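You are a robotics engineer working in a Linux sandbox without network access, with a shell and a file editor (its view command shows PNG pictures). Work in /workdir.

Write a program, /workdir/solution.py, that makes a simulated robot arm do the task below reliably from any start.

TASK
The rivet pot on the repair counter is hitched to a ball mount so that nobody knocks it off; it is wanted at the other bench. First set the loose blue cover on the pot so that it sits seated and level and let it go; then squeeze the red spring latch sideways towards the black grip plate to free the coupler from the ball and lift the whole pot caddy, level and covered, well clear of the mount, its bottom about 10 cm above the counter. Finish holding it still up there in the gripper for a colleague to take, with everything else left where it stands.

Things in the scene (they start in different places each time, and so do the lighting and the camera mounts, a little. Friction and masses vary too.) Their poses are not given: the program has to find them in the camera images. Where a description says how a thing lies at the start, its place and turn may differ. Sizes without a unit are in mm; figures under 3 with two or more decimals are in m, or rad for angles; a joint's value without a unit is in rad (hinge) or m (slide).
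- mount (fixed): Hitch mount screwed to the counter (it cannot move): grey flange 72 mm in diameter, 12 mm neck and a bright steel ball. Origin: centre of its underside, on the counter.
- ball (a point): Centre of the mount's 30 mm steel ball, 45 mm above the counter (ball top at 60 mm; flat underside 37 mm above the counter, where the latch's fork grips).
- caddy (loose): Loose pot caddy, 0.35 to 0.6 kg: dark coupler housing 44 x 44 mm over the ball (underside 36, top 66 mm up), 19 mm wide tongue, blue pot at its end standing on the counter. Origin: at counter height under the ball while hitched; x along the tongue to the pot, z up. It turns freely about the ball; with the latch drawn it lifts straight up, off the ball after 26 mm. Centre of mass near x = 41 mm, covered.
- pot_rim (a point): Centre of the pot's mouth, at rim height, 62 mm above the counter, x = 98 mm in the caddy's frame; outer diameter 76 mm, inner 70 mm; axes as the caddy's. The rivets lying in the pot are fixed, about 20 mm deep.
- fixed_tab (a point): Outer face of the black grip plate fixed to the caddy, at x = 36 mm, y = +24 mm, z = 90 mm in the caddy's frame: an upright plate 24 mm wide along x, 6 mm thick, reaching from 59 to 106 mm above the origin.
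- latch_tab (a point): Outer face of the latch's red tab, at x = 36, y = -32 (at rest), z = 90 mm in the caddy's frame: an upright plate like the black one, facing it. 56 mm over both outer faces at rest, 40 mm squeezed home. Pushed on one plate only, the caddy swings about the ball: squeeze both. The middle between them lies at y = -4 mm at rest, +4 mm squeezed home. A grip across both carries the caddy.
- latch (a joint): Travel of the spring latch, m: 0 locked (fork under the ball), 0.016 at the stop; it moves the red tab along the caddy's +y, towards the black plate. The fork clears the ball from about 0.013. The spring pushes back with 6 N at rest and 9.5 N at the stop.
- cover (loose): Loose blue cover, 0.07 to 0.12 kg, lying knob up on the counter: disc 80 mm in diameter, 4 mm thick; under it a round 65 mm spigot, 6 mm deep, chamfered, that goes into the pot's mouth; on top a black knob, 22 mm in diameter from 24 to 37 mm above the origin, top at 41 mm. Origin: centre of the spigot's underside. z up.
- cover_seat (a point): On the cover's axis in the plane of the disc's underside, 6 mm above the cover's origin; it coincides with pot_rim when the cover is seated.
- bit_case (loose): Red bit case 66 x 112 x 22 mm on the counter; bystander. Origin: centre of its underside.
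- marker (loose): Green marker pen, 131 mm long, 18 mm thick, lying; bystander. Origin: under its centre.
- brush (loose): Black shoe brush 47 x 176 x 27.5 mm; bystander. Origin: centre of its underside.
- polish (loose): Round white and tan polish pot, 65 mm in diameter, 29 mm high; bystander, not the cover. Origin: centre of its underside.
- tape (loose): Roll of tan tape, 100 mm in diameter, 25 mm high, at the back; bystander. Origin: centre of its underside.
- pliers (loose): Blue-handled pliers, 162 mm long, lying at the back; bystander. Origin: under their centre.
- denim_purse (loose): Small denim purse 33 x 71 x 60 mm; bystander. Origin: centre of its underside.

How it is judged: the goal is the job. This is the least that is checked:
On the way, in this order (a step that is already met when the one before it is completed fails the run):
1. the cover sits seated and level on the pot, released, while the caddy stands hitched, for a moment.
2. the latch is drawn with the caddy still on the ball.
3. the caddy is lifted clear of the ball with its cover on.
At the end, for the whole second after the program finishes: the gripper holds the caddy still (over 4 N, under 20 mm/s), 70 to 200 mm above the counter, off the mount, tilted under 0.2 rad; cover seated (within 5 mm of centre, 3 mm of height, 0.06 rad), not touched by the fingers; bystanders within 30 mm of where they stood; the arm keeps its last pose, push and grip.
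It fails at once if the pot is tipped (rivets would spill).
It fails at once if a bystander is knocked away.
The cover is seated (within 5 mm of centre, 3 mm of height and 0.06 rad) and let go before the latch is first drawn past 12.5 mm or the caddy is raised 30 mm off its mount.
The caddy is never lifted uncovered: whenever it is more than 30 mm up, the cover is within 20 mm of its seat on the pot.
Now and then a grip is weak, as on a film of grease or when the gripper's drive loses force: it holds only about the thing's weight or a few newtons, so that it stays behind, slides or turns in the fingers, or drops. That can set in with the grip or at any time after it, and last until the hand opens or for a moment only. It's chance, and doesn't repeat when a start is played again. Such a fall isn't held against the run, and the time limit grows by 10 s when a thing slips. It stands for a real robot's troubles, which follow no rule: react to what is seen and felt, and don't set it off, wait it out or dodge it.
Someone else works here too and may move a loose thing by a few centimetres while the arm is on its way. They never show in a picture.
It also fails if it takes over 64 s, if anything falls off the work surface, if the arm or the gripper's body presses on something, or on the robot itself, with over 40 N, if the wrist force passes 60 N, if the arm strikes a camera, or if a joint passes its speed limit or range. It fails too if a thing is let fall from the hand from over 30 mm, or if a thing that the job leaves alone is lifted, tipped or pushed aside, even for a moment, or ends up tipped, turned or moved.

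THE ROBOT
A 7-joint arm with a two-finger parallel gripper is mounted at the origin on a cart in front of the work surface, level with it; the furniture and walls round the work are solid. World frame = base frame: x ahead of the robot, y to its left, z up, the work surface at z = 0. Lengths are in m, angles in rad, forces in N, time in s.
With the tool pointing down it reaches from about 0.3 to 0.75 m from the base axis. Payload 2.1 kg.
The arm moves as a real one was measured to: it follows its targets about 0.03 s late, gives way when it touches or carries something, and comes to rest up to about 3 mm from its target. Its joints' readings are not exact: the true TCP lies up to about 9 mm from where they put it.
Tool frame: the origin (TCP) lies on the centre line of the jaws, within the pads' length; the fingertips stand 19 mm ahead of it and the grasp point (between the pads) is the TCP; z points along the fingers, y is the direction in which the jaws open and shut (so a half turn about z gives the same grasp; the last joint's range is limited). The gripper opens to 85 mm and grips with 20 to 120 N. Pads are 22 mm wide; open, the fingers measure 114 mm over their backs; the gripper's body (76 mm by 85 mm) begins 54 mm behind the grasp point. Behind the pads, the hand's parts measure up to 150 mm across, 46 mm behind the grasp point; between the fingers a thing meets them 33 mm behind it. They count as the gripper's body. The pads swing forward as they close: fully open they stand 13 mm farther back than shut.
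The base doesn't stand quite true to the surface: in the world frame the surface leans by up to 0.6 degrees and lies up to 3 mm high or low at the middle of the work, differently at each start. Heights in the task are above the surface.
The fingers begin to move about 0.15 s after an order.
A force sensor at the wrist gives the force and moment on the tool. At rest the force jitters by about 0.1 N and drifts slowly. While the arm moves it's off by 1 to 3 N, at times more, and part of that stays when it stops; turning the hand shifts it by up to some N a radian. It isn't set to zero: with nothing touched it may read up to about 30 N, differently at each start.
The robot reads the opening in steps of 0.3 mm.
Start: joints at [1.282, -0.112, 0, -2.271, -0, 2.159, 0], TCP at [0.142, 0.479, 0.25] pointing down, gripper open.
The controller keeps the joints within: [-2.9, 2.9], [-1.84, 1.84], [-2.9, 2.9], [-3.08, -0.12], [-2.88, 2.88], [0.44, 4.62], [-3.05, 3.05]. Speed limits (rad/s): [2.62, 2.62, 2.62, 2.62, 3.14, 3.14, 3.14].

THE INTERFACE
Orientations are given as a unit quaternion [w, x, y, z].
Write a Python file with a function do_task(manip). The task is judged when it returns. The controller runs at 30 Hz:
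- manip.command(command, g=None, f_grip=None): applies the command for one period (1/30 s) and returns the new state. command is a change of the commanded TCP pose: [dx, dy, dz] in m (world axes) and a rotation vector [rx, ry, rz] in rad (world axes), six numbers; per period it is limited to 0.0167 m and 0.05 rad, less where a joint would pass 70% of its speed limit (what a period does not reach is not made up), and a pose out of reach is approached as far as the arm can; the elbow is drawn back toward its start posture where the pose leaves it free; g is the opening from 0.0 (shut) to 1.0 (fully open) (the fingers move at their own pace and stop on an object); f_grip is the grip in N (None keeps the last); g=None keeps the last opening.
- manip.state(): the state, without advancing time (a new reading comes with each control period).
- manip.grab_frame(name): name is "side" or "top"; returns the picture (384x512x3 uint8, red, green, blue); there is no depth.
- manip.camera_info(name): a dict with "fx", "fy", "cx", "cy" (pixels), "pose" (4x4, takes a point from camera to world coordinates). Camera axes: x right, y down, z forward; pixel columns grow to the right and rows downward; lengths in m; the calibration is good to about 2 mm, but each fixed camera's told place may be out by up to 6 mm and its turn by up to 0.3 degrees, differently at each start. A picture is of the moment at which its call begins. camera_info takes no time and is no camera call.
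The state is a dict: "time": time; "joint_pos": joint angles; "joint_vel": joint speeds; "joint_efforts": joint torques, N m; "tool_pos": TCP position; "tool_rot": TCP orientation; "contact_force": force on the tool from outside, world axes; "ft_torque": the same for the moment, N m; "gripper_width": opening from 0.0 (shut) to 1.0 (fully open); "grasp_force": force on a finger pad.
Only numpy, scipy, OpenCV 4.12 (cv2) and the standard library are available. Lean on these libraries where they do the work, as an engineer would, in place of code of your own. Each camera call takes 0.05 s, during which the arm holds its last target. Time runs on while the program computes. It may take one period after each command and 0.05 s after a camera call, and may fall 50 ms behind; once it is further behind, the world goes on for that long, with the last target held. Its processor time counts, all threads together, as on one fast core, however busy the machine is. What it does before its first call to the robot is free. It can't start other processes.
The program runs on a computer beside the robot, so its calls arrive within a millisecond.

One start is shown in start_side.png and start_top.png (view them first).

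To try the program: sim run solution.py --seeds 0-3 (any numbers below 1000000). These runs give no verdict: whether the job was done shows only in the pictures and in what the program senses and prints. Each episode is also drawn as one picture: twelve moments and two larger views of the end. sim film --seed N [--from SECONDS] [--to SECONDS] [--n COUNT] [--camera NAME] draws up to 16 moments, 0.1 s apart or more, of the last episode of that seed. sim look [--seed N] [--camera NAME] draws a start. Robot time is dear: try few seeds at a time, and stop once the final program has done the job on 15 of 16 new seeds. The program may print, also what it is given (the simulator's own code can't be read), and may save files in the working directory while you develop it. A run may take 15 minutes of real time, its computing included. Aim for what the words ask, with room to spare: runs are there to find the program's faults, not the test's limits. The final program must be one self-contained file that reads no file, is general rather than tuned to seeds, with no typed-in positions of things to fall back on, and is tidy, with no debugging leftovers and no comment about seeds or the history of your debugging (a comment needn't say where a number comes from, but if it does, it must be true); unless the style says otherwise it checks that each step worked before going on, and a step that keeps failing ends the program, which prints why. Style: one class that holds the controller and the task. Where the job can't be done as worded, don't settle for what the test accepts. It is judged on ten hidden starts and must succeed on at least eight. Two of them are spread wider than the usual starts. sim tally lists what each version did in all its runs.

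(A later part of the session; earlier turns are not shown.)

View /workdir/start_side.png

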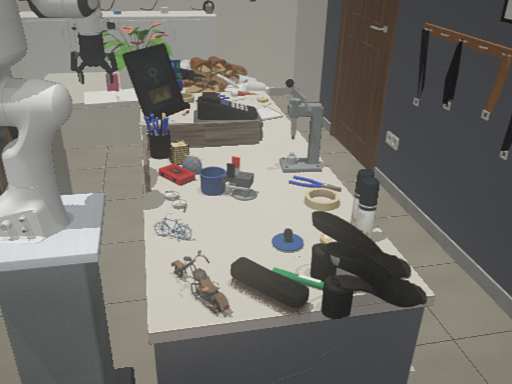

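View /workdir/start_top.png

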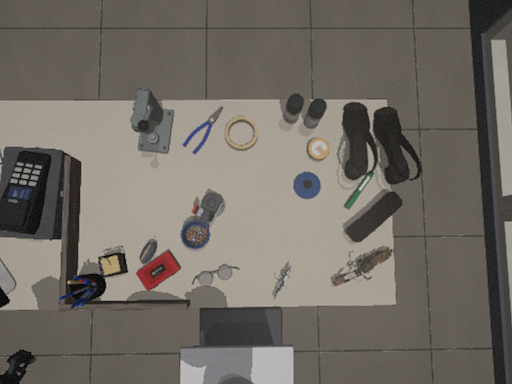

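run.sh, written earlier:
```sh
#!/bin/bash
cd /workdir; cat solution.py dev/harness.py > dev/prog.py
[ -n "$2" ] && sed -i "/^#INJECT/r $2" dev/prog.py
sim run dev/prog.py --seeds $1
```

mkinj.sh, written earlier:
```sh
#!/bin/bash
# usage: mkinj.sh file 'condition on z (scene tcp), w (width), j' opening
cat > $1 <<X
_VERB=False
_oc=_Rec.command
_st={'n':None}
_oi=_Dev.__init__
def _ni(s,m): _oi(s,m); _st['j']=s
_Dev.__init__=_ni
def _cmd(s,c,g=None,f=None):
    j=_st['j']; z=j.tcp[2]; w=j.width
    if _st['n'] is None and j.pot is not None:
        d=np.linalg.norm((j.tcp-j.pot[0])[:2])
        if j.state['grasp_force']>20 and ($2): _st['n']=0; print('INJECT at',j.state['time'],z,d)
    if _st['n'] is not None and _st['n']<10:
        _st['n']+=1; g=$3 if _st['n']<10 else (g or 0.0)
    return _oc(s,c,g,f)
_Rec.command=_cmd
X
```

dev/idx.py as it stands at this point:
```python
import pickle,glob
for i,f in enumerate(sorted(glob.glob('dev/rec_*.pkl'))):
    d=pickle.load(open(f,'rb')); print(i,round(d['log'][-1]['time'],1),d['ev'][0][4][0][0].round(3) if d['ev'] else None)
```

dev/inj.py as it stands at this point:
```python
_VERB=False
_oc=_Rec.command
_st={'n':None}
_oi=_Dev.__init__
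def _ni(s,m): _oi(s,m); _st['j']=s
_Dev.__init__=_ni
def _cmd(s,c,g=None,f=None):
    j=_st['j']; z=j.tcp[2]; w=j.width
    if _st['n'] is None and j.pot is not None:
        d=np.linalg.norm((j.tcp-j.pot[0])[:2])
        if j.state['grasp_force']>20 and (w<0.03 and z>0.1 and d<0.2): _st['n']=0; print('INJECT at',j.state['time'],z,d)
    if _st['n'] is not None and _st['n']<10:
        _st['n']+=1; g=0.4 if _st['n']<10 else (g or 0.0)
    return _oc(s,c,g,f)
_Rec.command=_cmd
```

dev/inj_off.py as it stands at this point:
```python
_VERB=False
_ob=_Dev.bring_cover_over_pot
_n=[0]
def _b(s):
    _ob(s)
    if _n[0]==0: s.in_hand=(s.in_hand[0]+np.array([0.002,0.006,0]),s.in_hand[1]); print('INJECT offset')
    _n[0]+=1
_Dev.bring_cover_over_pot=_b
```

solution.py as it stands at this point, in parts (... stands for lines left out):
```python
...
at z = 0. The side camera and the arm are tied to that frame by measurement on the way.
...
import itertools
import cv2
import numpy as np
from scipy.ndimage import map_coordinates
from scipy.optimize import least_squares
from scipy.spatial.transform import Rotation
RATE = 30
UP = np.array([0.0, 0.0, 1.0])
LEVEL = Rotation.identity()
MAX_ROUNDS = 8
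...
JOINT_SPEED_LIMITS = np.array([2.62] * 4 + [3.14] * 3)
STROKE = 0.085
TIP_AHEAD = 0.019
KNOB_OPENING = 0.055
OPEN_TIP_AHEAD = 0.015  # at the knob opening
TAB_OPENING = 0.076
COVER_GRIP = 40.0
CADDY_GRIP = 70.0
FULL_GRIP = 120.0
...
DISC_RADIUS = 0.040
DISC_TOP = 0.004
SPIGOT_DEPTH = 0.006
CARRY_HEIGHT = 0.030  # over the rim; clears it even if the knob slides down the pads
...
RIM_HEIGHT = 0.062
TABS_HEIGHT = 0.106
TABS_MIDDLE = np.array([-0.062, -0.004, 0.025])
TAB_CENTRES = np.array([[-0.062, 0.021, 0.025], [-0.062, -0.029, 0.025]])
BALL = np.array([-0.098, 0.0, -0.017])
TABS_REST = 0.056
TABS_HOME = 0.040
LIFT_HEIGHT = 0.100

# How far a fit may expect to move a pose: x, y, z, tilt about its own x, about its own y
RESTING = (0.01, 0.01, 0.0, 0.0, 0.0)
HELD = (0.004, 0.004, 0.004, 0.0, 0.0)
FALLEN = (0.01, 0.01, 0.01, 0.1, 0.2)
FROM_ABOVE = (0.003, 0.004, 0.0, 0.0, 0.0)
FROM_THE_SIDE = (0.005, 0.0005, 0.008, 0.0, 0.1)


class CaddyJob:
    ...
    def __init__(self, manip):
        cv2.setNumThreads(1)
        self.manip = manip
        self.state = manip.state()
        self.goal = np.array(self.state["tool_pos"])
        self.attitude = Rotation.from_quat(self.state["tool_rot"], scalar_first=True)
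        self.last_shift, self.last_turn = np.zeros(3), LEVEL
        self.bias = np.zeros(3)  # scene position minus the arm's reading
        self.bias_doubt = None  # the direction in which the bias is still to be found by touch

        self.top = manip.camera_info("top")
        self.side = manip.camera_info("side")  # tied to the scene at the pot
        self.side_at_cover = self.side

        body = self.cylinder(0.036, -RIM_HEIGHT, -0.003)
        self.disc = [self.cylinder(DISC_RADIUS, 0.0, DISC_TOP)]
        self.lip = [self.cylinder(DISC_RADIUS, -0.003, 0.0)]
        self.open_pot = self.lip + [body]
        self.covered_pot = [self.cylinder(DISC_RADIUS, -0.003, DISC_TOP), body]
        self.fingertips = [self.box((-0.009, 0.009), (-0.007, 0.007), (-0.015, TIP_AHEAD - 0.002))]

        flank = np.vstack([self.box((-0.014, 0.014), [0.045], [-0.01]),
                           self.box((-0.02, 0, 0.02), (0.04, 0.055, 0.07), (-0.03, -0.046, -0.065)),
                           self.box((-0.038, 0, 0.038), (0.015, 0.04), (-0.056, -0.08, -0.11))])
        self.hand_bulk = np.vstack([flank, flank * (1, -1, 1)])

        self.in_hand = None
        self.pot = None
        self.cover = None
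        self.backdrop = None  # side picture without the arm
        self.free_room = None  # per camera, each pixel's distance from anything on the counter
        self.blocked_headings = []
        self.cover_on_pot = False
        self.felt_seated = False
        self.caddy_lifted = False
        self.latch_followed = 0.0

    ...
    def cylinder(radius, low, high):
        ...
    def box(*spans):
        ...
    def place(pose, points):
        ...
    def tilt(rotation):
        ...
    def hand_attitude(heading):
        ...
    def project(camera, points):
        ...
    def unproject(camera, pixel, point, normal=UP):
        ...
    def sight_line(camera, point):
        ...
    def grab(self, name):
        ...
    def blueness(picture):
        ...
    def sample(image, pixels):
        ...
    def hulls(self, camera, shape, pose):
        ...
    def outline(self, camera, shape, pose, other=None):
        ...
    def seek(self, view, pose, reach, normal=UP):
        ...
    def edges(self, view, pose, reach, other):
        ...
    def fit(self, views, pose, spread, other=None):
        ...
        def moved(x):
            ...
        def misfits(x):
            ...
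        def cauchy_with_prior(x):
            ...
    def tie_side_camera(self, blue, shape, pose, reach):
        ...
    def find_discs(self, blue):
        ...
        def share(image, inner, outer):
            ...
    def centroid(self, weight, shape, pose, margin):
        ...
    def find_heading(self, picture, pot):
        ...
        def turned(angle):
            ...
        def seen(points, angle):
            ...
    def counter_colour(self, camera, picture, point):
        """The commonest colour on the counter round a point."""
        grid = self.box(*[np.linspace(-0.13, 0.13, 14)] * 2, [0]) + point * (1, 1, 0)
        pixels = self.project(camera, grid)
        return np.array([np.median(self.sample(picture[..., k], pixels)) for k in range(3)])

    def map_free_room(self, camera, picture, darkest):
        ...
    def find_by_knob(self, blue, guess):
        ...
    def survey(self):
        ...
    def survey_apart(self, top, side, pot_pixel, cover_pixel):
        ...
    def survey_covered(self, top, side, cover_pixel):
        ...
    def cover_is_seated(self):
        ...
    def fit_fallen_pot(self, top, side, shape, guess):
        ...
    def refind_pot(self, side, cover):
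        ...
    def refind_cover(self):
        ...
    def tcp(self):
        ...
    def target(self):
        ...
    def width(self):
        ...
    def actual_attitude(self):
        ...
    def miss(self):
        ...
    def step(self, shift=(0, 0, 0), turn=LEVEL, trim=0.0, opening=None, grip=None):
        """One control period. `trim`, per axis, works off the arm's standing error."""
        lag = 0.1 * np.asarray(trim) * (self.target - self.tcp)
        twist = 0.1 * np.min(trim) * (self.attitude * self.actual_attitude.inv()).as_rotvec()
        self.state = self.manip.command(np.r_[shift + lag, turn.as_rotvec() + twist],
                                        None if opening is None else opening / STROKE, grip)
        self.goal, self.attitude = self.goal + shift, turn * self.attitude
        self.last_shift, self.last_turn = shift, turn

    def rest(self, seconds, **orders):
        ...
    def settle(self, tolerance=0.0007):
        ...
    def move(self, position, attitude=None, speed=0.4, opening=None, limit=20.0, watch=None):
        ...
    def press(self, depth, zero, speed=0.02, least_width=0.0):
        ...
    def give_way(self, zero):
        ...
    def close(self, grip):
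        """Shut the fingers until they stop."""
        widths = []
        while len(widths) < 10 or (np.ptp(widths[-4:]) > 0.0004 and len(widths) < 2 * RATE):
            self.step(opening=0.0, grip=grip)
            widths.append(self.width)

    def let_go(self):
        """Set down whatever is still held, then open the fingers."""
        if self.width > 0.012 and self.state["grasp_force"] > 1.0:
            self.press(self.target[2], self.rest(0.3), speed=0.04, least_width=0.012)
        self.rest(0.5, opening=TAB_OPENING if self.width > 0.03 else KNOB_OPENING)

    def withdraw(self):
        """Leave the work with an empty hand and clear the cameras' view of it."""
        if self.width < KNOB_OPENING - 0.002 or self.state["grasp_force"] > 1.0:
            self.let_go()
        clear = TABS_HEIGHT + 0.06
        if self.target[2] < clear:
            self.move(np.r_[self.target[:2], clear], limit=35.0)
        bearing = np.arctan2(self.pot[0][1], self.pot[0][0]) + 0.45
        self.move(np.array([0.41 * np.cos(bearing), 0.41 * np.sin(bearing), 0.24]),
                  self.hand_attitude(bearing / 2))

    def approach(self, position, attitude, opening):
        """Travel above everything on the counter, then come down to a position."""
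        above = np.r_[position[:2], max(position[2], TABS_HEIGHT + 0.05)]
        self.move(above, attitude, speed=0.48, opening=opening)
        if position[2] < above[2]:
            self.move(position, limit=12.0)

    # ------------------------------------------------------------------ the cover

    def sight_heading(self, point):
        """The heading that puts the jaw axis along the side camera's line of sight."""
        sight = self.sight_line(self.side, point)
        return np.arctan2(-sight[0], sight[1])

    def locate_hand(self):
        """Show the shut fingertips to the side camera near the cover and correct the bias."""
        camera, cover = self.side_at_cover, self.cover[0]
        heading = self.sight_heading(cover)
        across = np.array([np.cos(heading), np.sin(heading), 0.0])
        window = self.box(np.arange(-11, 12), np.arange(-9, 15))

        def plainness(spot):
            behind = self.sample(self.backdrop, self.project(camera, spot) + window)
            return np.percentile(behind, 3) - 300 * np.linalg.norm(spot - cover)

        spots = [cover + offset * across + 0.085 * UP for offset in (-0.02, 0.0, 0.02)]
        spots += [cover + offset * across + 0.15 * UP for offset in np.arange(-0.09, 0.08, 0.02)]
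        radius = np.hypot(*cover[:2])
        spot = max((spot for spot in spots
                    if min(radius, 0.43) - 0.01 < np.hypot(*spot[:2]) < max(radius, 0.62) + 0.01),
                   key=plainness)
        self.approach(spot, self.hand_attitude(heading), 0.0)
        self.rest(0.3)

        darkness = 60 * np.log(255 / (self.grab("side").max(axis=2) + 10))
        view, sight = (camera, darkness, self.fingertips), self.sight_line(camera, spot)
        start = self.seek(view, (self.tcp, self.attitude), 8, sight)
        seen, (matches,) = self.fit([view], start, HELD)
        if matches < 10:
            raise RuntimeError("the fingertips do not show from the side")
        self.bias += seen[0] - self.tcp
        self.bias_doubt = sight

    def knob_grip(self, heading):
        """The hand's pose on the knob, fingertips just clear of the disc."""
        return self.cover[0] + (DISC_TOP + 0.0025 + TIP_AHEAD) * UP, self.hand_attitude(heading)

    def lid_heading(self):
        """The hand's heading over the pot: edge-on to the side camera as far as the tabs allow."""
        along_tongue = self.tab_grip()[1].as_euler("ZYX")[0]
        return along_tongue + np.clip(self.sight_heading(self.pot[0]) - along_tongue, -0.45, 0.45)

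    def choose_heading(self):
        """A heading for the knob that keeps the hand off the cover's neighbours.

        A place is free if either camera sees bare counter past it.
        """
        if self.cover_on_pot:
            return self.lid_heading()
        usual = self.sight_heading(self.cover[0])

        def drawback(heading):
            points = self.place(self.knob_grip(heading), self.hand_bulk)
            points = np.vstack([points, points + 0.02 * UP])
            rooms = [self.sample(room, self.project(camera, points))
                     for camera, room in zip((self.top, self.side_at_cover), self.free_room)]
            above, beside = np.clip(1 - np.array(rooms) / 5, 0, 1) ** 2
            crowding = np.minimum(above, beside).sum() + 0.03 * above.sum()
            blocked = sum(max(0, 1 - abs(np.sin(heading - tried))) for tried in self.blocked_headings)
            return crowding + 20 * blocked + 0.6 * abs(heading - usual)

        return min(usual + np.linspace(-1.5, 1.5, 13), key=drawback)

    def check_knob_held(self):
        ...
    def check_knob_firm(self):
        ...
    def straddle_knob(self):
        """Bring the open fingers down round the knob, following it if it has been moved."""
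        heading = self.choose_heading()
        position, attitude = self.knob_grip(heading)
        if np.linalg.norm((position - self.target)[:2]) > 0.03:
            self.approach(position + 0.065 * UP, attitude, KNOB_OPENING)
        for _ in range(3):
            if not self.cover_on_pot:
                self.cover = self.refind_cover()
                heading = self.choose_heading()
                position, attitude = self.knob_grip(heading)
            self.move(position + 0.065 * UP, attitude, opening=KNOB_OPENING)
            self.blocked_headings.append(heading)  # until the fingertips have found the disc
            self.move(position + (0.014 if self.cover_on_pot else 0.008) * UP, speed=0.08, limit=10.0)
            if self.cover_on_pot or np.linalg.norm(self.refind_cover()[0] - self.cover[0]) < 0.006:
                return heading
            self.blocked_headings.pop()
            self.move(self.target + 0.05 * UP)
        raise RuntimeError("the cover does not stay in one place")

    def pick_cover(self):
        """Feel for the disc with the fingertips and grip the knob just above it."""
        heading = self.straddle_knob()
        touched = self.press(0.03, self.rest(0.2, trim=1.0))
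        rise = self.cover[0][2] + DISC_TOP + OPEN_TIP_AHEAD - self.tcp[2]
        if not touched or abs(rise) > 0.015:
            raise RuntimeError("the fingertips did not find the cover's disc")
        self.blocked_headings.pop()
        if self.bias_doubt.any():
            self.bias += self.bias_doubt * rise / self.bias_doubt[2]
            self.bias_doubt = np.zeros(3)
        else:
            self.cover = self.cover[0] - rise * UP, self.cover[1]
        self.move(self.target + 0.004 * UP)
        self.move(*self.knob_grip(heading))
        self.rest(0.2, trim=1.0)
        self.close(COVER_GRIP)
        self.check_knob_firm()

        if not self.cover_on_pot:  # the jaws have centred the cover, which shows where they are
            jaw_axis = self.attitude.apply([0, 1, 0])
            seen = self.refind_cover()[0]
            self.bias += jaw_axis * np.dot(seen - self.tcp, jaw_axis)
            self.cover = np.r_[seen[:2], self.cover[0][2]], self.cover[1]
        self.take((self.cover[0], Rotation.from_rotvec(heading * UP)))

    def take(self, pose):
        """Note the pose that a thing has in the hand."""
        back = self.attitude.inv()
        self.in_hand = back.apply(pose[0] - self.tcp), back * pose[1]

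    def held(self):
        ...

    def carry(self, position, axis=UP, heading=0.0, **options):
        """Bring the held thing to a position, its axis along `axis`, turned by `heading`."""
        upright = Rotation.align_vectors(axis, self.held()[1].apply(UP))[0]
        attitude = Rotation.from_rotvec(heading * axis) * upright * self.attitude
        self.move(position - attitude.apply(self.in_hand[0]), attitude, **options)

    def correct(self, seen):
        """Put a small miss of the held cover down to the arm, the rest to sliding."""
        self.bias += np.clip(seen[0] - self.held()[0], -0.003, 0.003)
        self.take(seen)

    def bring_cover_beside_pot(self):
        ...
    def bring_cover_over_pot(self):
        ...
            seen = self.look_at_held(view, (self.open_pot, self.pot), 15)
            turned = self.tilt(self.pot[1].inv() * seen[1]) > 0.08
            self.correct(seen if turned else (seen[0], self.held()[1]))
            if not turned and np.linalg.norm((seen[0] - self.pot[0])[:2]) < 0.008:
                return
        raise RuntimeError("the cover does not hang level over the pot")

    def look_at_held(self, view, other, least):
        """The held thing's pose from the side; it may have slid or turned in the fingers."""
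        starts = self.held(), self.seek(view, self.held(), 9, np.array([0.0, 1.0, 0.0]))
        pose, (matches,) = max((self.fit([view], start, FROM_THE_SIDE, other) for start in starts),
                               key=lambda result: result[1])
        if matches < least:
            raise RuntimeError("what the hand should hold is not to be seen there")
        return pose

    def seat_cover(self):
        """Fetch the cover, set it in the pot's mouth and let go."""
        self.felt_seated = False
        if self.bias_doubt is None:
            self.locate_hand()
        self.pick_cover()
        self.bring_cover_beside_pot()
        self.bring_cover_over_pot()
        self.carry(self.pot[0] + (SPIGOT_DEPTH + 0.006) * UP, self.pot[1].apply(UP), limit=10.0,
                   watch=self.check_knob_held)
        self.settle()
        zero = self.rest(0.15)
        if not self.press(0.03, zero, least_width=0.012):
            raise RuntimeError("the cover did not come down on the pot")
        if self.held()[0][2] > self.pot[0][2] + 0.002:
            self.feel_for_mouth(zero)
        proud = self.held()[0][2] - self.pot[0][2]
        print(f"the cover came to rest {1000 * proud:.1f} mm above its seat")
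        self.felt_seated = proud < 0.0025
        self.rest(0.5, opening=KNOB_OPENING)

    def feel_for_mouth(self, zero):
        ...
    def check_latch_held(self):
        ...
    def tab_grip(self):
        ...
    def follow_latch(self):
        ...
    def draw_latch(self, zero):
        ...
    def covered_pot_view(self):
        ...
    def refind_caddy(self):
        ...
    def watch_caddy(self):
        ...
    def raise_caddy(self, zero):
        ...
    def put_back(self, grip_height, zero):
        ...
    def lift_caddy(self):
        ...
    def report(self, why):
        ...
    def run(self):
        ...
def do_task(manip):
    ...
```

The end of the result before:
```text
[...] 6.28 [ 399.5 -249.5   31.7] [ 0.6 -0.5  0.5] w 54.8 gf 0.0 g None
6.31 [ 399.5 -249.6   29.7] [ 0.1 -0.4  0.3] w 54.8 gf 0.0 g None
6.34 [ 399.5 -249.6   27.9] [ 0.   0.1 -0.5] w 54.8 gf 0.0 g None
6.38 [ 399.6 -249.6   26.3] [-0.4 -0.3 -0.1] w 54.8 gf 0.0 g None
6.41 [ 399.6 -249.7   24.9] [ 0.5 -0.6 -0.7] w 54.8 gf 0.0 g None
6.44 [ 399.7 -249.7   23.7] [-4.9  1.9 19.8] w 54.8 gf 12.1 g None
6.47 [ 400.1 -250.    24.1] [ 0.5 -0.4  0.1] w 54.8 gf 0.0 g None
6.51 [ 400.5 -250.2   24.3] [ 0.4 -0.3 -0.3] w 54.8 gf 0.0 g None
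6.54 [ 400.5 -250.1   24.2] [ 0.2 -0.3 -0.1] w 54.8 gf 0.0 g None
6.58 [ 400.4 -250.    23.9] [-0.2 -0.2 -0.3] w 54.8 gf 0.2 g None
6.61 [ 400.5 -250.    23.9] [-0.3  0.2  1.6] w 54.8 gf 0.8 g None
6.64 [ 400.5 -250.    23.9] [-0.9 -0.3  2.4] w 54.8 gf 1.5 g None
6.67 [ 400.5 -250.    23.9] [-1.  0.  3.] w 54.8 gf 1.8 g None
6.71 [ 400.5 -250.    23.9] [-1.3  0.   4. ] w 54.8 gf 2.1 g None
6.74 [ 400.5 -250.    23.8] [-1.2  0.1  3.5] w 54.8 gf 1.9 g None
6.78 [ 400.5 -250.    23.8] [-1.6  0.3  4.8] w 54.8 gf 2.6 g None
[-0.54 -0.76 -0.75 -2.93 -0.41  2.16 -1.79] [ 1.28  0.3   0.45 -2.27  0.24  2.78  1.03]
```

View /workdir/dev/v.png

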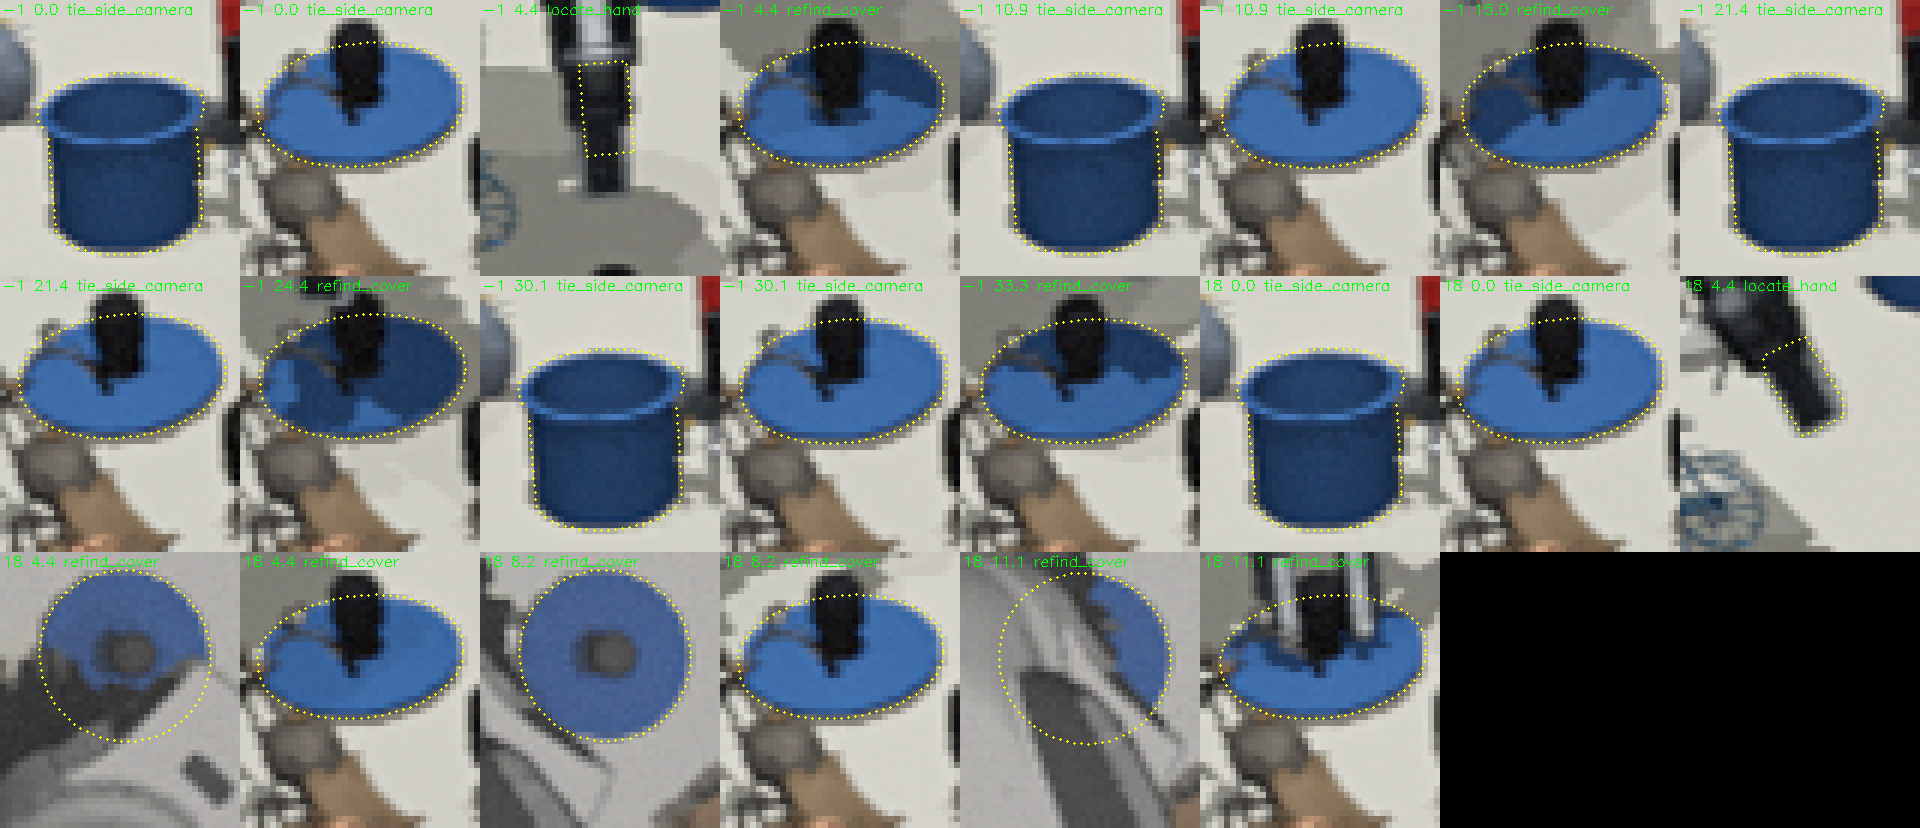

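```bash
cd /workdir; cat > dev/t9.py <<'E'
import sys,pickle,glob; sys.path.insert(0,'.')
import numpy as np,solution as S
from scipy.spatial.transform import Rotation as R
np.set_printoptions(suppress=True,linewidth=200)
j=S.CaddyJob.__new__(S.CaddyJob)
for k,f in enumerate(sorted(glob.glob('dev/rec_*.pkl'))):
    d=pickle.load(open(f,'rb'));e=[e for e in d['ev'] if e[1]=='locate_hand']
    if not e: continue
    e=e[0];cam=e[2][0][0];fr=[x for x in d['frames'] if x[1]=='side' and x[0]<=e[0]+.01][-1];st=fr[3]
    dark=60*np.log(255/(fr[2].astype(np.float32).max(2)+10));rot=R.from_quat(st['tool_rot'],scalar_first=True);out=[]
    for top in(-.005,0.0):
        v=(cam,dark,[j.box((-.009,.009),(-.007,.007),(top,.017))]);res=[]
        for off in([0,0,0],[.007,0,.008],[-.007,0,-.008],[-.007,0,.008],[.007,0,-.008]):
            p=st['tool_pos']+off;s=j.seek(v,(p,rot),8,j.sight_line(cam,p));r=j.fit([v],s,S.HELD)
            res.append(np.r_[j.project(cam,r[0][0])-j.project(cam,e[4][0][0]),r[1]])
        res=np.array(res);out.append('%s spread %s min n %d'%(res[0,:2].round(1),np.ptp(res[:,:2],axis=0).round(1),res[:,2].min()))
    print(k,' | '.join(out))
E
python3 dev/t9.py; sed -n '/def locate_hand/,/def knob_grip/p' solution.py
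```

```text
0 [-0.7  1.3] spread [0.1 0.1] min n 17 | [-0.8  1.3] spread [0.7 0. ] min n 12
1 [-1.2  1.4] spread [1.1 0. ] min n 14 | [-1.2  1.4] spread [0.9 0.1] min n 12
3 [-0.1  0.1] spread [0.1 0. ] min n 15 | [-0.5  0.1] spread [0.1 0. ] min n 13
4 [-0.1  0. ] spread [0.1 0.2] min n 21 | [-0.1  0. ] spread [0.1 0.1] min n 19
5 [-0.1 -0. ] spread [0.  0.1] min n 22 | [-0.2  0.1] spread [0.  0.1] min n 19
6 [-0.4  0.2] spread [0.4 0.3] min n 15 | [-0.4  0.3] spread [0.4 0.3] min n 14
7 [-0.1  0. ] spread [0.  0.1] min n 22 | [-0.1 -0. ] spread [0.  0.1] min n 20
8 [-1.1  0.3] spread [0.4 0.1] min n 14 | [-1.1  0.2] spread [0.7 0. ] min n 13
9 [-0.2  0.1] spread [0.1 0.1] min n 14 | [-0.2  0.1] spread [0.1 0.2] min n 12
10 [-0.2  0.1] spread [0.1 0.1] min n 22 | [-0.1 -0. ] spread [0.1 0.1] min n 20
11 [-1.1  0.5] spread [0.4 0.1] min n 16 | [-1.   0.4] spread [0.2 0.1] min n 13
12 [-0.2  0.1] spread [0.1 0.1] min n 22 | [-0.1 -0. ] spread [0.1 0.1] min n 20
13 [-0.2 -0. ] spread [0.1 0.1] min n 22 | [-0.2 -0. ] spread [0.2 0. ] min n 18
14 [0.3 0.1] spread [ 7.8 10.1] min n 13 | [ 2.4 -0.8] spread [11.  11.8] min n 11
15 [-0.4  0.2] spread [0.2 0. ] min n 23 | [-0.6  0.2] spread [0.3 0. ] min n 16
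16 [-0.   0.1] spread [2.2 0.8] min n 13 | [-0.2  0.1] spread [2.1 0.7] min n 12
17 [ 0.9 -0.2] spread [0.9 0.3] min n 13 | [0.4 0. ] spread [0.8 0.2] min n 12
18 [-0.8  0.5] spread [0.1 0.1] min n 25 | [-0.8  0.4] spread [0.3 0.1] min n 15
19 [-1.   0.6] spread [0.2 0.1] min n 20 | [-1.7  0.7] spread [0.3 0. ] min n 12
20 [-0.3  0.1] spread [1.8 0.7] min n 14 | [-2.1  0.7] spread [0.1 0. ] min n 12
21 [0.9 0.4] spread [0.9 0.4] min n 12 | [-0.   0.1] spread [0.8 0.3] min n 11
22 [-0.3  0.2] spread [0.1 0.1] min n 21 | [-0.2  0.2] spread [0.6 0.1] min n 14
23 [ 0.  -0.1] spread [0.1 0.1] min n 23 | [-0.  -0.1] spread [ 1.1 12.1] min n 14
24 [-0.4  7.1] spread [0.1 0.1] min n 23 | [-0.4  7.1] spread [0.1 0.1] min n 21
    def locate_hand(self):
        """Show the shut fingertips to the side camera near the cover and correct the bias."""
        camera, cover = self.side_at_cover, self.cover[0]
        heading = self.sight_heading(cover)
        across = np.array([np.cos(heading), np.sin(heading), 0.0])
        window = self.box(np.arange(-11, 12), np.arange(-9, 15))

        def plainness(spot):
            behind = self.sample(self.backdrop, self.project(camera, spot) + window)
            return np.percentile(behind, 3) - 300 * np.linalg.norm(spot - cover)

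        spots = [cover + offset * across + 0.085 * UP for offset in (-0.02, 0.0, 0.02)]
        spots += [cover + offset * across + 0.15 * UP for offset in np.arange(-0.09, 0.08, 0.02)]
        radius = np.hypot(*cover[:2])
        spot = max((spot for spot in spots
                    if min(radius, 0.43) - 0.01 < np.hypot(*spot[:2]) < max(radius, 0.62) + 0.01),
                   key=plainness)
        self.approach(spot, self.hand_attitude(heading), 0.0)
        self.rest(0.3)

        darkness = 60 * np.log(255 / (self.grab("side").max(axis=2) + 10))
        view, sight = (camera, darkness, self.fingertips), self.sight_line(camera, spot)
        start = self.seek(view, (self.tcp, self.attitude), 8, sight)
        seen, (matches,) = self.fit([view], start, HELD)
        if matches < 10:
            raise RuntimeError("the fingertips do not show from the side")
        self.bias += seen[0] - self.tcp
        self.bias_doubt = sight

    def knob_grip(self, heading):
```

```bash
cd /workdir; python3 - <<'E'
s=open('solution.py').read()
def rep(a,b):
    global s
    assert s.count(a)==1,(a,s.count(a)); s=s.replace(a,b)
def between(a,b,new):
    global s
    i=s.index(a); k=s.index(b,i); s=s[:i]+new+s[k:]
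rep("(-0.015, TIP_AHEAD - 0.002))]","(-0.008, TIP_AHEAD - 0.002))]")
between("    def locate_hand","    def knob_grip",'''    def plain_spot(self):
        """A free place near the cover, not tried before, with bare counter behind it."""
        cover = self.cover[0]
        frame = cover, Rotation.from_rotvec(self.sight_heading(cover) * UP)
        low = self.box((-0.02, 0, 0.02), (-0.02, 0), [0.085])
        high = self.box(np.linspace(-0.09, 0.09, 10), (-0.06, 0), [0.15])
        spots = self.place(frame, np.vstack([low, high]))
        reach, own = np.hypot(spots[:, 0], spots[:, 1]), np.hypot(*cover[:2])
        spots = spots[(reach > min(own, 0.4) - 0.01) & (reach < max(own, 0.62) + 0.01)]
        window = self.box(np.arange(-11, 12), np.arange(-6, 15))

        def merit(spot):
            behind = self.sample(self.backdrop, self.project(self.side_at_cover, spot) + window)
            tried = sum(np.linalg.norm(spot - other) < 0.03 for other in self.spots_tried)
            return np.percentile(behind, 3) - 300 * np.linalg.norm(spot - cover) - 200 * tried

        self.spots_tried.append(max(spots, key=merit))
        return self.spots_tried[-1]

    def find_fingertips(self, camera, picture):
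        """Where the TCP is seen: at a dark stub, lighter on both sides and beyond its end."""
        darkness = 60 * np.log(255 / (picture.max(axis=2) + 10))
        span = np.linspace(-0.021, 0.021, 29)
        places = self.place((self.tcp, self.attitude), self.box(span, [0], span))

        def patch(across, along):
            points = places[:, None] + self.attitude.apply(self.box(across, [0], along))
            return self.sample(darkness, self.project(camera, points)).mean(axis=1)

        middle, flank = (-0.005, 0, 0.005), np.array([0.013, 0.016])
        stub = np.linspace(0.002, 0.017, 5)
        around = [patch(flank, stub), patch(-flank, stub), patch(middle, (0.026, 0.029))]
        best = places[np.argmax(patch(middle, stub) - np.max(around, axis=0))]
        seen, (matches,) = self.fit([(camera, darkness, self.fingertips)], (best, self.attitude), HELD)
        if matches < 10:
            raise RuntimeError("the fingertips do not show from the side")
        return seen[0]

    def locate_hand(self):
        """Show the shut fingertips to the side camera; that gives the bias across its sight line."""
        self.bias = np.zeros(3)
        self.approach(self.plain_spot(), self.hand_attitude(self.sight_heading(self.cover[0])), 0.0)
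        self.rest(0.3)
        miss = self.find_fingertips(self.side_at_cover, self.grab("side")) - self.tcp
        sight = self.sight_line(self.side, self.tcp)
        self.bias = miss - sight * np.dot(miss, sight)

''')
rep("        self.bias_doubt = None  # the direction in which the bias is still to be found by touch\n",
    "        self.calibrated = False  # the bias has been completed by touching the cover\n")
rep("        self.blocked_headings = []\n","        self.spots_tried = []\n        self.blocked_headings = []\n")
between("        if self.bias_doubt.any():","        self.move(self.target + 0.004 * UP)",'''        if self.calibrated:
            self.cover = self.cover[0] - rise * UP, self.cover[1]
        else:
            sight = self.sight_line(self.side, self.cover[0])
            self.bias += sight * rise / sight[2]
            self.calibrated = True
''')
rep("        if self.bias_doubt is None:\n","        if not self.calibrated:\n")
rep("(0.014 if self.cover_on_pot else 0.008) * UP","(0.014 if self.cover_on_pot else 0.009) * UP")
open('solution.py','w').write(s)
E
cat > dev/t9.py <<'E'
import sys,pickle,glob; sys.path.insert(0,'.')
import numpy as np,solution as S
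from scipy.spatial.transform import Rotation as R
np.set_printoptions(suppress=True,linewidth=200)
class M:
    def __init__(s,cams,st): s.c=cams;s.s=st
    def state(s): return s.s
    def camera_info(s,n): return s.c[n]
for k,f in enumerate(sorted(glob.glob('dev/rec_*.pkl'))):
    d=pickle.load(open(f,'rb'));e=[e for e in d['ev'] if e[1] in('locate_hand','find_fingertips')]
    if not e: continue
    e=e[0];cam=e[2][0][0];fr=[x for x in d['frames'] if x[1]=='side' and x[0]<=e[0]+.01][-1];j=S.CaddyJob(M(d['cams'],fr[3]));res=[]
    for off in([0,0,0],[.007,0,.008],[-.007,0,-.008],[-.007,0,.008],[.007,0,-.008]):
        j.bias=np.array(off)
        try: res.append(j.project(cam,j.find_fingertips(cam,fr[2].astype(np.float32)))-j.project(cam,e[4][0][0]))
        except RuntimeError: print('  fail',off)
    res=np.array(res);print(k,res[0].round(1),'spread',np.ptp(res,axis=0).round(1))
E
python3 dev/t9.py; dev/run.sh 15,14
```

```text
0 [-0.8  1.3] spread [0. 0.]
1 [-0.5  1.4] spread [0.7 0.7]
3 [0.1 0.1] spread [0. 0.]
4 [-0.2  0.1] spread [0.  0.1]
5 [-0.1 -0. ] spread [0.  0.1]
6 [-0.2  0. ] spread [0.1 0.2]
7 [-0.1 -0. ] spread [0. 0.]
8 [-0.7  0.2] spread [0.5 0.1]
9 [-0.2  0.2] spread [0.1 0.1]
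10 [-0.1 -0. ] spread [0. 0.]
11 [-0.6  0.4] spread [0.1 0.1]
12 [-0.1 -0. ] spread [0. 0.]
13 [-0.2  0. ] spread [0. 0.]
14 [0.3 0.1] spread [0. 0.]
15 [-0.3  0.2] spread [0.1 0. ]
16 [-0. -0.] spread [2.2 0.8]
17 [0.3 0.1] spread [0.2 0. ]
18 [-0.7  0.4] spread [0.  0.1]
19 [-0.2  0. ] spread [0.6 0.5]
20 [-2.1  0.8] spread [0. 0.]
21 [0.9 0.4] spread [0.1 0. ]
22 [-0.5  0.2] spread [0.1 0. ]
23 [ 0.  -0.1] spread [0. 0.]
24 [-0.5  7.1] spread [0. 0.]
seed 15: ran (27.72 s, 0.17 s of it while the program computed)
  peaks (forces smoothed over 0.04 s; joint_speed as a share of its limit): {'wrist_N': 7.22, 'joint_speed': 0.64}
  printed:
      corr [-1.8 -2.   0. ] [32] grip 0.41 inhand [-0.1  0.  25.5]
      corr [-1.4  0.  -4.1] [28] grip 0.41 inhand [-0.1 -0.  25.5]
    the cover came to rest -1.6 mm above its seat
    the cover lies 1.5 mm from the pot's centre
      max miss 8.4 pot moved [0. 0. 0.] bias [-1.9  6.7 -1.8]
    holding the caddy 100 mm up, tilted 0.00 rad, with 71 N
seed 14: ran (27.29 s, 0.17 s of it while the program computed)
  peaks (forces smoothed over 0.04 s; joint_speed as a share of its limit): {'wrist_N': 6.33, 'joint_speed': 0.64}
  printed:
      corr [-0.2 -1.4  0. ] [32] grip -0.19 inhand [-0.2  0.  25.5]
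      corr [-1.9  0.  -0.4] [31] grip -0.19 inhand [-0.2  0.  25.5]
    the cover came to rest -1.4 mm above its seat
    the cover lies 1.9 mm from the pot's centre
      max miss 7.5 pot moved [0. 0. 0.] bias [-4.5 10.3 -4.3]
    holding the caddy 100 mm up, tilted 0.01 rad, with 70 N
seed 14 drawn, picture: /workdir/pics/film_39_14.png
seed 15 drawn, picture: /workdir/pics/film_39_15.png
2 run
```

```bash
cd /workdir; python3 - <<'E'
s=open('solution.py').read()
def rep(a,b):
    global s
    assert s.count(a)==1,(a,s.count(a)); s=s.replace(a,b)
def between(a,b,new):
    global s
    i=s.index(a); k=s.index(b,i); old=s[i:k]; s=s[:i]+new+s[k:]; return old
between("    def let_go","        clear = TABS_HEIGHT",'''    def let_go(self):
        """If the fingers are stopped on something, set it down and open them."""
        zero = self.rest(0.3)
        if self.width > self.opening + 0.008:
            self.press(self.target[2], zero, speed=0.04, least_width=0.012)
        if self.width > self.opening + 0.008:
            self.rest(0.5, opening=TAB_OPENING if self.width > 0.03 else KNOB_OPENING)

    def withdraw(self):
        """Leave the work with an empty hand and clear the cameras' view of it."""
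        self.let_go()
''')
rep("self.hand_attitude(bearing / 2))","self.hand_attitude(bearing / 2), opening=KNOB_OPENING)")
rep("""        self.state = self.manip.command(np.r_[shift + lag, turn.as_rotvec() + twist],
                                        None if opening is None else opening / STROKE, grip)
""","""        if opening is not None:
            self.opening = opening
        self.state = self.manip.command(np.r_[shift + lag, turn.as_rotvec() + twist],
                                        self.opening / STROKE, grip)
""")
rep("        self.last_shift, self.last_turn = np.zeros(3), LEVEL\n","        self.last_shift, self.last_turn = np.zeros(3), LEVEL\n        self.opening = STROKE\n")
held=between("    def take(self","    def correct(","")
look=between("    def look_at_held","    def seat_cover","")
rep("    # ------------------------------------------------------------------ the cover\n",
    "    # ------------------------------------------------------------------ things in the hand\n\n"+held+look+"    # ------------------------------------------------------------------ the cover\n")
rep("The commonest colour on the counter round a point.","The counter's typical colour round a point.")
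s=s.replace("lid_heading","heading_over_pot")
rep("HELD = (0.004","IN_THE_AIR = (0.004"); rep("(best, self.attitude), HELD)","(best, self.attitude), IN_THE_AIR)")
open('solution.py','w').write(s)
E
awk 'length>100{print FILENAME": "FNR": "length}' solution.py; sed -n '/def map_free_room/,/def plain_spot/p' solution.py
```

```bash
cd /workdir; sed -i 's/_st\[.n.\]+=1; g=\$3 if _st\[.n.\]<10 else (g or 0.0)/_st["n"]+=1; g=$3 if _st["n"]<10 else g/' dev/mkinj.sh
dev/mkinj.sh dev/inj.py 'w<0.03 and z>0.1 and d<0.2' 0.4; dev/run.sh 16 dev/inj.py
dev/mkinj.sh dev/inj.py 'w<0.03 and z>0.1 and d<0.03' 0.4; dev/run.sh 17 dev/inj.py
dev/mkinj.sh dev/inj.py 'w>0.03 and z>0.18' 0.8; dev/run.sh 18 dev/inj.py
sed -i 's/np.array(\[0.002,0.006,0\])/np.array([0.005,-0.004,0])/' dev/inj_off.py; dev/run.sh 19 dev/inj_off.py
```

```text
solution.py: 227: 101
solution.py: 434: 102
solution.py: 550: 102
solution.py: 607: 109
solution.py: 613: 101
solution.py: 646: 102
solution.py: 673: 102
solution.py: 779: 103
    def map_free_room(self, camera, picture, darkest):
        """Each pixel's distance from anything dark, coloured or thin, the cover apart."""
        counter = self.counter_colour(camera, picture, (self.pot[0] + self.cover[0]) / 2)
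        relative = cv2.blur(picture, (2, 2)) / counter.astype(np.float32)
        bright = relative.mean(axis=2)
        thin = cv2.morphologyEx(bright, cv2.MORPH_BLACKHAT, np.ones((5, 5))) > 0.18
        bare = ((bright > darkest) & (np.ptp(relative, axis=2) < 0.14) & ~thin).astype(np.uint8)
        cover = [self.cylinder(DISC_RADIUS + 0.006, -SPIGOT_DEPTH, DISC_TOP),
                 self.cylinder(0.017, 0, 0.04)]
        for _, hull in self.hulls(camera, cover, self.cover):
            cv2.fillConvexPoly(bare, np.round(hull).astype(np.int32), 1)
        return cv2.distanceTransform(bare, cv2.DIST_L2, 3)

    def find_by_knob(self, blue, guess):
        """The cover's pose from its knob, which shows even where the disc blends with the pot."""
        knob = [self.cylinder(0.011, 0.012, 0.032)]
        black = np.clip((24 - blue) / 16, 0, 1)
        position, rotation = guess
        for margin in (5.0, 2.0, 1.5):
            offset = self.centroid(black, knob, (position, rotation), margin)
            position = self.unproject(self.top, self.project(self.top, position) + offset, position)
        return position, rotation

    def survey(self):
        """With the arm out of the way, find the caddy and the cover."""
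        top_picture, side_picture = self.grab("top"), self.grab("side")
        top, side = self.blueness(top_picture), self.blueness(side_picture)
        pot_pixel, cover_pixel = self.find_discs(top)
        if cover_pixel is None:
            raise RuntimeError("the cover is not to be seen lying knob up")
        if pot_pixel is None and self.pot is None:
            raise RuntimeError("the pot is not to be seen")
        self.cover_on_pot = pot_pixel is None or np.hypot(*np.subtract(pot_pixel, cover_pixel)) < 18
        if self.cover_on_pot and self.pot is not None:
            self.survey_covered(top, side, cover_pixel)
        else:
            self.survey_apart(top, side, pot_pixel, cover_pixel)
        self.pot = self.find_heading(top_picture, self.pot)

        self.backdrop = side_picture.max(axis=2)
        if not self.cover_on_pot:
            self.free_room = (self.map_free_room(self.top, top_picture, 0.48),
                              self.map_free_room(self.side_at_cover, side_picture, 0.85))

    def survey_apart(self, top, side, pot_pixel, cover_pixel):
        """The pot stands open and the cover lies on the counter."""
        pot = self.unproject(self.top, pot_pixel, RIM_HEIGHT * UP), LEVEL
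        cover = self.unproject(self.top, cover_pixel, SPIGOT_DEPTH * UP), LEVEL
        if self.caddy_lifted:
            self.pot = self.fit_fallen_pot(top, side, self.open_pot, pot)
        else:
            self.pot, _ = self.fit([(self.top, top, self.lip)], pot, RESTING)
            self.side = self.tie_side_camera(side, self.open_pot, self.pot, 10)
        self.cover, _ = self.fit([(self.top, top, self.disc)], cover, RESTING)
        self.side_at_cover = self.tie_side_camera(side, self.disc, self.cover, 4)

    def survey_covered(self, top, side, cover_pixel):
        """The cover lies on the pot, seated or not."""
        guess = self.unproject(self.top, cover_pixel, RIM_HEIGHT * UP), LEVEL
        if self.caddy_lifted:
            self.pot = self.fit_fallen_pot(top, side, self.covered_pot, guess)
            self.cover = self.find_by_knob(top, self.pot)
        else:
            self.cover = self.find_by_knob(top, guess)
            self.refind_pot(side, self.cover)

    def cover_is_seated(self):
        """Judge by the knob; a cover riding on the rim leans inwards, so touch counts too."""
        if not self.cover_on_pot:
            return False
        offset = np.linalg.norm(self.cover[0] - self.pot[0])
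        print(f"the cover lies {1000 * offset:.1f} mm from the pot's centre")
        return offset < (0.005 if self.felt_seated else 0.002)

    def fit_fallen_pot(self, top, side, shape, guess):
        """Place and tilt of a pot that may no longer stand on the counter."""
        views = [(self.top, top, shape[:1]), (self.side, side, shape)]
        starts = [(guess[0] + rise * UP, Rotation.from_rotvec([0, pitch, 0]))
                  for rise, pitch in ((0, 0), (0.005, -0.2), (0.01, 0.35))]
        pose, matches = max((self.fit(views, start, FALLEN) for start in starts),
                            key=lambda result: sum(result[1]))
        if min(matches) < 30 or self.tilt(pose[1]) > 0.6:
            raise RuntimeError("the caddy is not to be seen standing upright")
        return pose

    def refind_pot(self, side, cover):
        """Follow the hitched pot in the side picture, in case it has swung about the ball."""
        view = (self.side, side, self.open_pot)
        starts = (self.pot, self.seek(view, self.pot, 18))
        pot, (matches,) = max((self.fit([view], start, RESTING, (self.disc, cover))
                               for start in starts), key=lambda result: result[1])
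        if matches < 20:
            raise RuntimeError("the pot does not show from the side")
        if np.linalg.norm(pot[0] - self.pot[0]) > 0.004:
            tongue = pot[0] - self.place(self.pot, BALL)
            self.pot = pot[0], Rotation.from_rotvec(np.arctan2(tongue[1], tongue[0]) * UP)

    def refind_cover(self):
        """Follow the cover on the counter in the side picture, as far as it shows there."""
        view = (self.side_at_cover, self.blueness(self.grab("side")), self.disc)
        starts = (self.cover, self.seek(view, self.cover, 24))
        cover, (matches,) = max((self.fit([view], start, RESTING, (self.open_pot, self.pot))
                                 for start in starts), key=lambda result: result[1])
        return cover if matches >= 24 else self.cover

    # ------------------------------------------------------------------ arm control

    @property
    def tcp(self):
        return self.state["tool_pos"] + self.bias

    @property
    def target(self):
        return self.goal + self.bias

    @property
    def width(self):
        return self.state["gripper_width"] * STROKE

    @property
    def actual_attitude(self):
        return Rotation.from_quat(self.state["tool_rot"], scalar_first=True)

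    def miss(self):
        """How far the hand is off its path, allowing for the arm being one period late."""
        twist = self.last_turn.inv() * self.attitude * self.actual_attitude.inv()
        return max(np.linalg.norm(self.target - self.last_shift - self.tcp), 0.15 * twist.magnitude())

    def step(self, shift=(0, 0, 0), turn=LEVEL, trim=0.0, opening=None, grip=None):
        """One control period. `trim`, per axis, works off the arm's standing error."""
        lag = 0.1 * np.asarray(trim) * (self.target - self.tcp)
        twist = 0.1 * np.min(trim) * (self.attitude * self.actual_attitude.inv()).as_rotvec()
        if opening is not None:
            self.opening = opening
        self.state = self.manip.command(np.r_[shift + lag, turn.as_rotvec() + twist],
                                        self.opening / STROKE, grip)
        self.goal, self.attitude = self.goal + shift, turn * self.attitude
        self.last_shift, self.last_turn = shift, turn

    def rest(self, seconds, **orders):
        """Hold still; return the force read at the end, as a zero for what follows."""
        forces = []
        for _ in range(round(seconds * RATE)):
            self.step(**orders)
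            forces.append(self.state["contact_force"])
        return np.mean(forces[-4:], axis=0)

    def settle(self, tolerance=0.0007):
        for period in range(RATE):
            self.step(trim=1.0)
            if period >= 5 and np.linalg.norm(self.target - self.tcp) < tolerance:
                break

    def move(self, position, attitude=None, speed=0.4, opening=None, limit=20.0, watch=None):
        """A straight minimum-jerk move, slow enough not to set the arm ringing.

        The controller drops what the joints are too slow for, so the move eases off
        when they near their limits and makes up what was lost.
        """
        travel = position - self.target
        turn = np.zeros(3) if attitude is None else (attitude * self.attitude.inv()).as_rotvec()
        distance = np.linalg.norm(travel)
        periods = RATE * max(1.875 * distance / speed, 1.875 * np.linalg.norm(turn) / 1.2,
                             min(0.3 + 15 * distance, 0.9))
        zero = self.state["contact_force"]
        phase, done, pace = 0.0, 0.0, 1.0
        for _ in range(int(2 * periods) + 2 * RATE):
            miss = self.miss()
            if phase == 1 and miss < 0.005:
                return
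            strain = np.max(np.abs(self.state["joint_vel"]) / JOINT_SPEED_LIMITS)
            pace += 0.4 * (np.clip(min((0.7 - strain) / 0.15, 2 - miss / 0.012), 0.1, 1) - pace)
            phase = min(phase + pace / periods, 1.0)
            share = phase ** 3 * (10 - 15 * phase + 6 * phase ** 2) - done
            done += share
            trim = 1.0 if phase == 1 else np.clip(miss / 0.01 - 1, 0, 1.5)
            self.step(share * travel, Rotation.from_rotvec(share * turn), trim, opening)
            if np.linalg.norm(self.state["contact_force"] - zero) > limit:
                raise RuntimeError("the hand met something on its way")
            if watch:
                watch()
        raise RuntimeError("the arm does not reach its target")

    def press(self, depth, zero, speed=0.02, least_width=0.0):
        """Go down by at most `depth` until something bears the hand; tell whether it did.

        Also stops if the fingers close below `least_width`, having lost what they held.
        """
        floor, borne = self.goal[2] - depth, 0
        while borne < 5 and self.goal[2] > floor and self.width > least_width - 0.001:
            load = (self.state["contact_force"] - zero)[2] / 5.0
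            borne = borne + 1 if load > 0.6 else 0
            self.step(-UP * np.clip(1 - load, -1, 1) * speed / RATE, trim=(1, 1, 0))
        return borne == 5

    def give_way(self, zero):
        """This period's sideways shift that eases a sideways force on the hand."""
        force = (self.state["contact_force"] - zero) * (1, 1, 0)
        size = np.linalg.norm(force)
        return force / (size + 1e-9) * np.clip((size - 2.0) * 4e-5, 0, 5e-4)

    def close(self, grip):
        """Shut the fingers until they stop."""
        widths = []
        while len(widths) < 10 or (np.ptp(widths[-4:]) > 0.0004 and len(widths) < 2 * RATE):
            self.step(opening=0.0, grip=grip)
            widths.append(self.width)

    def let_go(self):
        """If the fingers are stopped on something, set it down and open them."""
        zero = self.rest(0.3)
        if self.width > self.opening + 0.008:
            self.press(self.target[2], zero, speed=0.04, least_width=0.012)
        if self.width > self.opening + 0.008:
            self.rest(0.5, opening=TAB_OPENING if self.width > 0.03 else KNOB_OPENING)

    def withdraw(self):
        """Leave the work with an empty hand and clear the cameras' view of it."""
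        self.let_go()
        clear = TABS_HEIGHT + 0.06
        if self.target[2] < clear:
            self.move(np.r_[self.target[:2], clear], limit=35.0)
        bearing = np.arctan2(self.pot[0][1], self.pot[0][0]) + 0.45
        self.move(np.array([0.41 * np.cos(bearing), 0.41 * np.sin(bearing), 0.24]),
                  self.hand_attitude(bearing / 2), opening=KNOB_OPENING)

    def approach(self, position, attitude, opening):
        """Travel above everything on the counter, then come down to a position."""
        above = np.r_[position[:2], max(position[2], TABS_HEIGHT + 0.05)]
        self.move(above, attitude, speed=0.48, opening=opening)
        if position[2] < above[2]:
            self.move(position, limit=12.0)

    # ------------------------------------------------------------------ things in the hand

    def take(self, pose):
        """Note the pose that a thing has in the hand."""
        back = self.attitude.inv()
        self.in_hand = back.apply(pose[0] - self.tcp), back * pose[1]

    def held(self):
        """The pose of the thing in the hand."""
        return self.place((self.tcp, self.attitude), self.in_hand[0]), self.attitude * self.in_hand[1]

    def carry(self, position, axis=UP, heading=0.0, **options):
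        """Bring the held thing to a position, its axis along `axis`, turned by `heading`."""
        upright = Rotation.align_vectors(axis, self.held()[1].apply(UP))[0]
        attitude = Rotation.from_rotvec(heading * axis) * upright * self.attitude
        self.move(position - attitude.apply(self.in_hand[0]), attitude, **options)

    def look_at_held(self, view, other, least):
        """The held thing's pose from the side; it may have slid or turned in the fingers."""
        starts = self.held(), self.seek(view, self.held(), 9, np.array([0.0, 1.0, 0.0]))
        pose, (matches,) = max((self.fit([view], start, FROM_THE_SIDE, other) for start in starts),
                               key=lambda result: result[1])
        if matches < least:
            raise RuntimeError("what the hand should hold is not to be seen there")
        return pose

    # ------------------------------------------------------------------ the cover

    def sight_heading(self, point):
        """The heading that puts the jaw axis along the side camera's line of sight."""
        sight = self.sight_line(self.side, point)
        return np.arctan2(-sight[0], sight[1])

    def plain_spot(self):
```

```text
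seed 16: ran (41.58 s, 0.28 s of it while the program computed)
  peaks (forces smoothed over 0.04 s; joint_speed as a share of its limit): {'wrist_N': 7.83, 'joint_speed': 0.63}; upsets: ['cover was moved 20 mm at 2.0 s']
  printed:
    INJECT at 10.55 0.11647700160118649 0.19854553627111643
    10.7 s: the grip on the knob is weak
      corr [2.9 0.2 0. ] [32] grip -1.15 inhand [-1.9 -0.  25.4]
      corr [-1.4  0.   1.2] [31] grip -1.15 inhand [-1.9 -0.  25.4]
    the cover came to rest -0.8 mm above its seat
    the cover lies 0.8 mm from the pot's centre
      max miss 8.4 pot moved [-0. -0.  0.] bias [-1.9 -0.7 -6. ]
    holding the caddy 101 mm up, tilted 0.01 rad, with 71 N
seed 16 drawn, picture: /workdir/pics/film_40_16.png
1 run
seed 17: ran (39.94 s, 0.21 s of it while the program computed)
  peaks (forces smoothed over 0.04 s; joint_speed as a share of its limit): {'wrist_N': 9.19, 'joint_speed': 0.63}
  printed:
      corr [-0.2 -1.1  0. ] [35] grip -0.16 inhand [ 0.1  0.  25.3]
    INJECT at 12.5833 0.11709154467390548 0.029275088233249986
    12.8 s: the knob is not in the fingers
    the cover lies 3.0 mm from the pot's centre
      corr [ 2.3 -0.5  0. ] [39] grip -0.11 inhand [-0.  -0.1 25.7]
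      corr [ 0.1 -0.  -3. ] [27] grip -0.11 inhand [-0.  -0.1 25.7]
    the cover came to rest -0.9 mm above its seat
    the cover lies 1.9 mm from the pot's centre
      max miss 7.9 pot moved [-0.3  5.2  0. ] bias [-3.7  5.9 -6.7]
    holding the caddy 99 mm up, tilted 0.01 rad, with 70 N
seed 17 drawn, picture: /workdir/pics/film_41_17.png
1 run
seed 18: stopped at 28.65 s: the force at the wrist passed 60 N (28.65 s, 0.12 s of it while the program computed)
  peaks (forces smoothed over 0.04 s; joint_speed as a share of its limit): {'wrist_N': 60.65, 'joint_speed': 0.63}; upsets: ['cover was moved 35 mm at 2.2 s']
  printed:
      corr [-0.8 -0.7  0. ] [35] grip -0.22 inhand [-0.3  0.  25.4]
      corr [-0.4  0.  -2.4] [29] grip -0.22 inhand [-0.3 -0.  25.4]
    the cover came to rest -1.2 mm above its seat
    the cover lies 1.2 mm from the pot's centre
      max miss 6.8 pot moved [0. 0. 0.] bias [ 1.7 10.8 -7.7]
    INJECT at 26.3667 0.18146133165731793 0.05927161136746226
    26.6 s: the latch is not held home (opening 43 mm)
    27.2 s: the caddy has left the fingers
    28.0 s: the hand met something on its way
seed 18 drawn, picture: /workdir/pics/film_42_18.png
1 run
seed 19: ran (29.36 s, 0.38 s of it while the program computed)
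  peaks (forces smoothed over 0.04 s; joint_speed as a share of its limit): {'wrist_N': 7.14, 'joint_speed': 0.63}
  printed:
      corr [-0.5 -3.3  0. ] [30] grip -0.53 inhand [-0.2  0.  25.4]
      corr [-2.4  0.  -0.6] [27] grip -0.53 inhand [-0.2  0.3 25.4]
    INJECT offset
    the cover came to rest -2.0 mm above its seat
    the cover lies 3.0 mm from the pot's centre
      max miss 8.1 pot moved [0. 0. 0.] bias [ 0.9 10.6 -4.6]
    holding the caddy 99 mm up, tilted 0.00 rad, with 70 N
seed 19 drawn, picture: /workdir/pics/film_43_19.png
1 run
```

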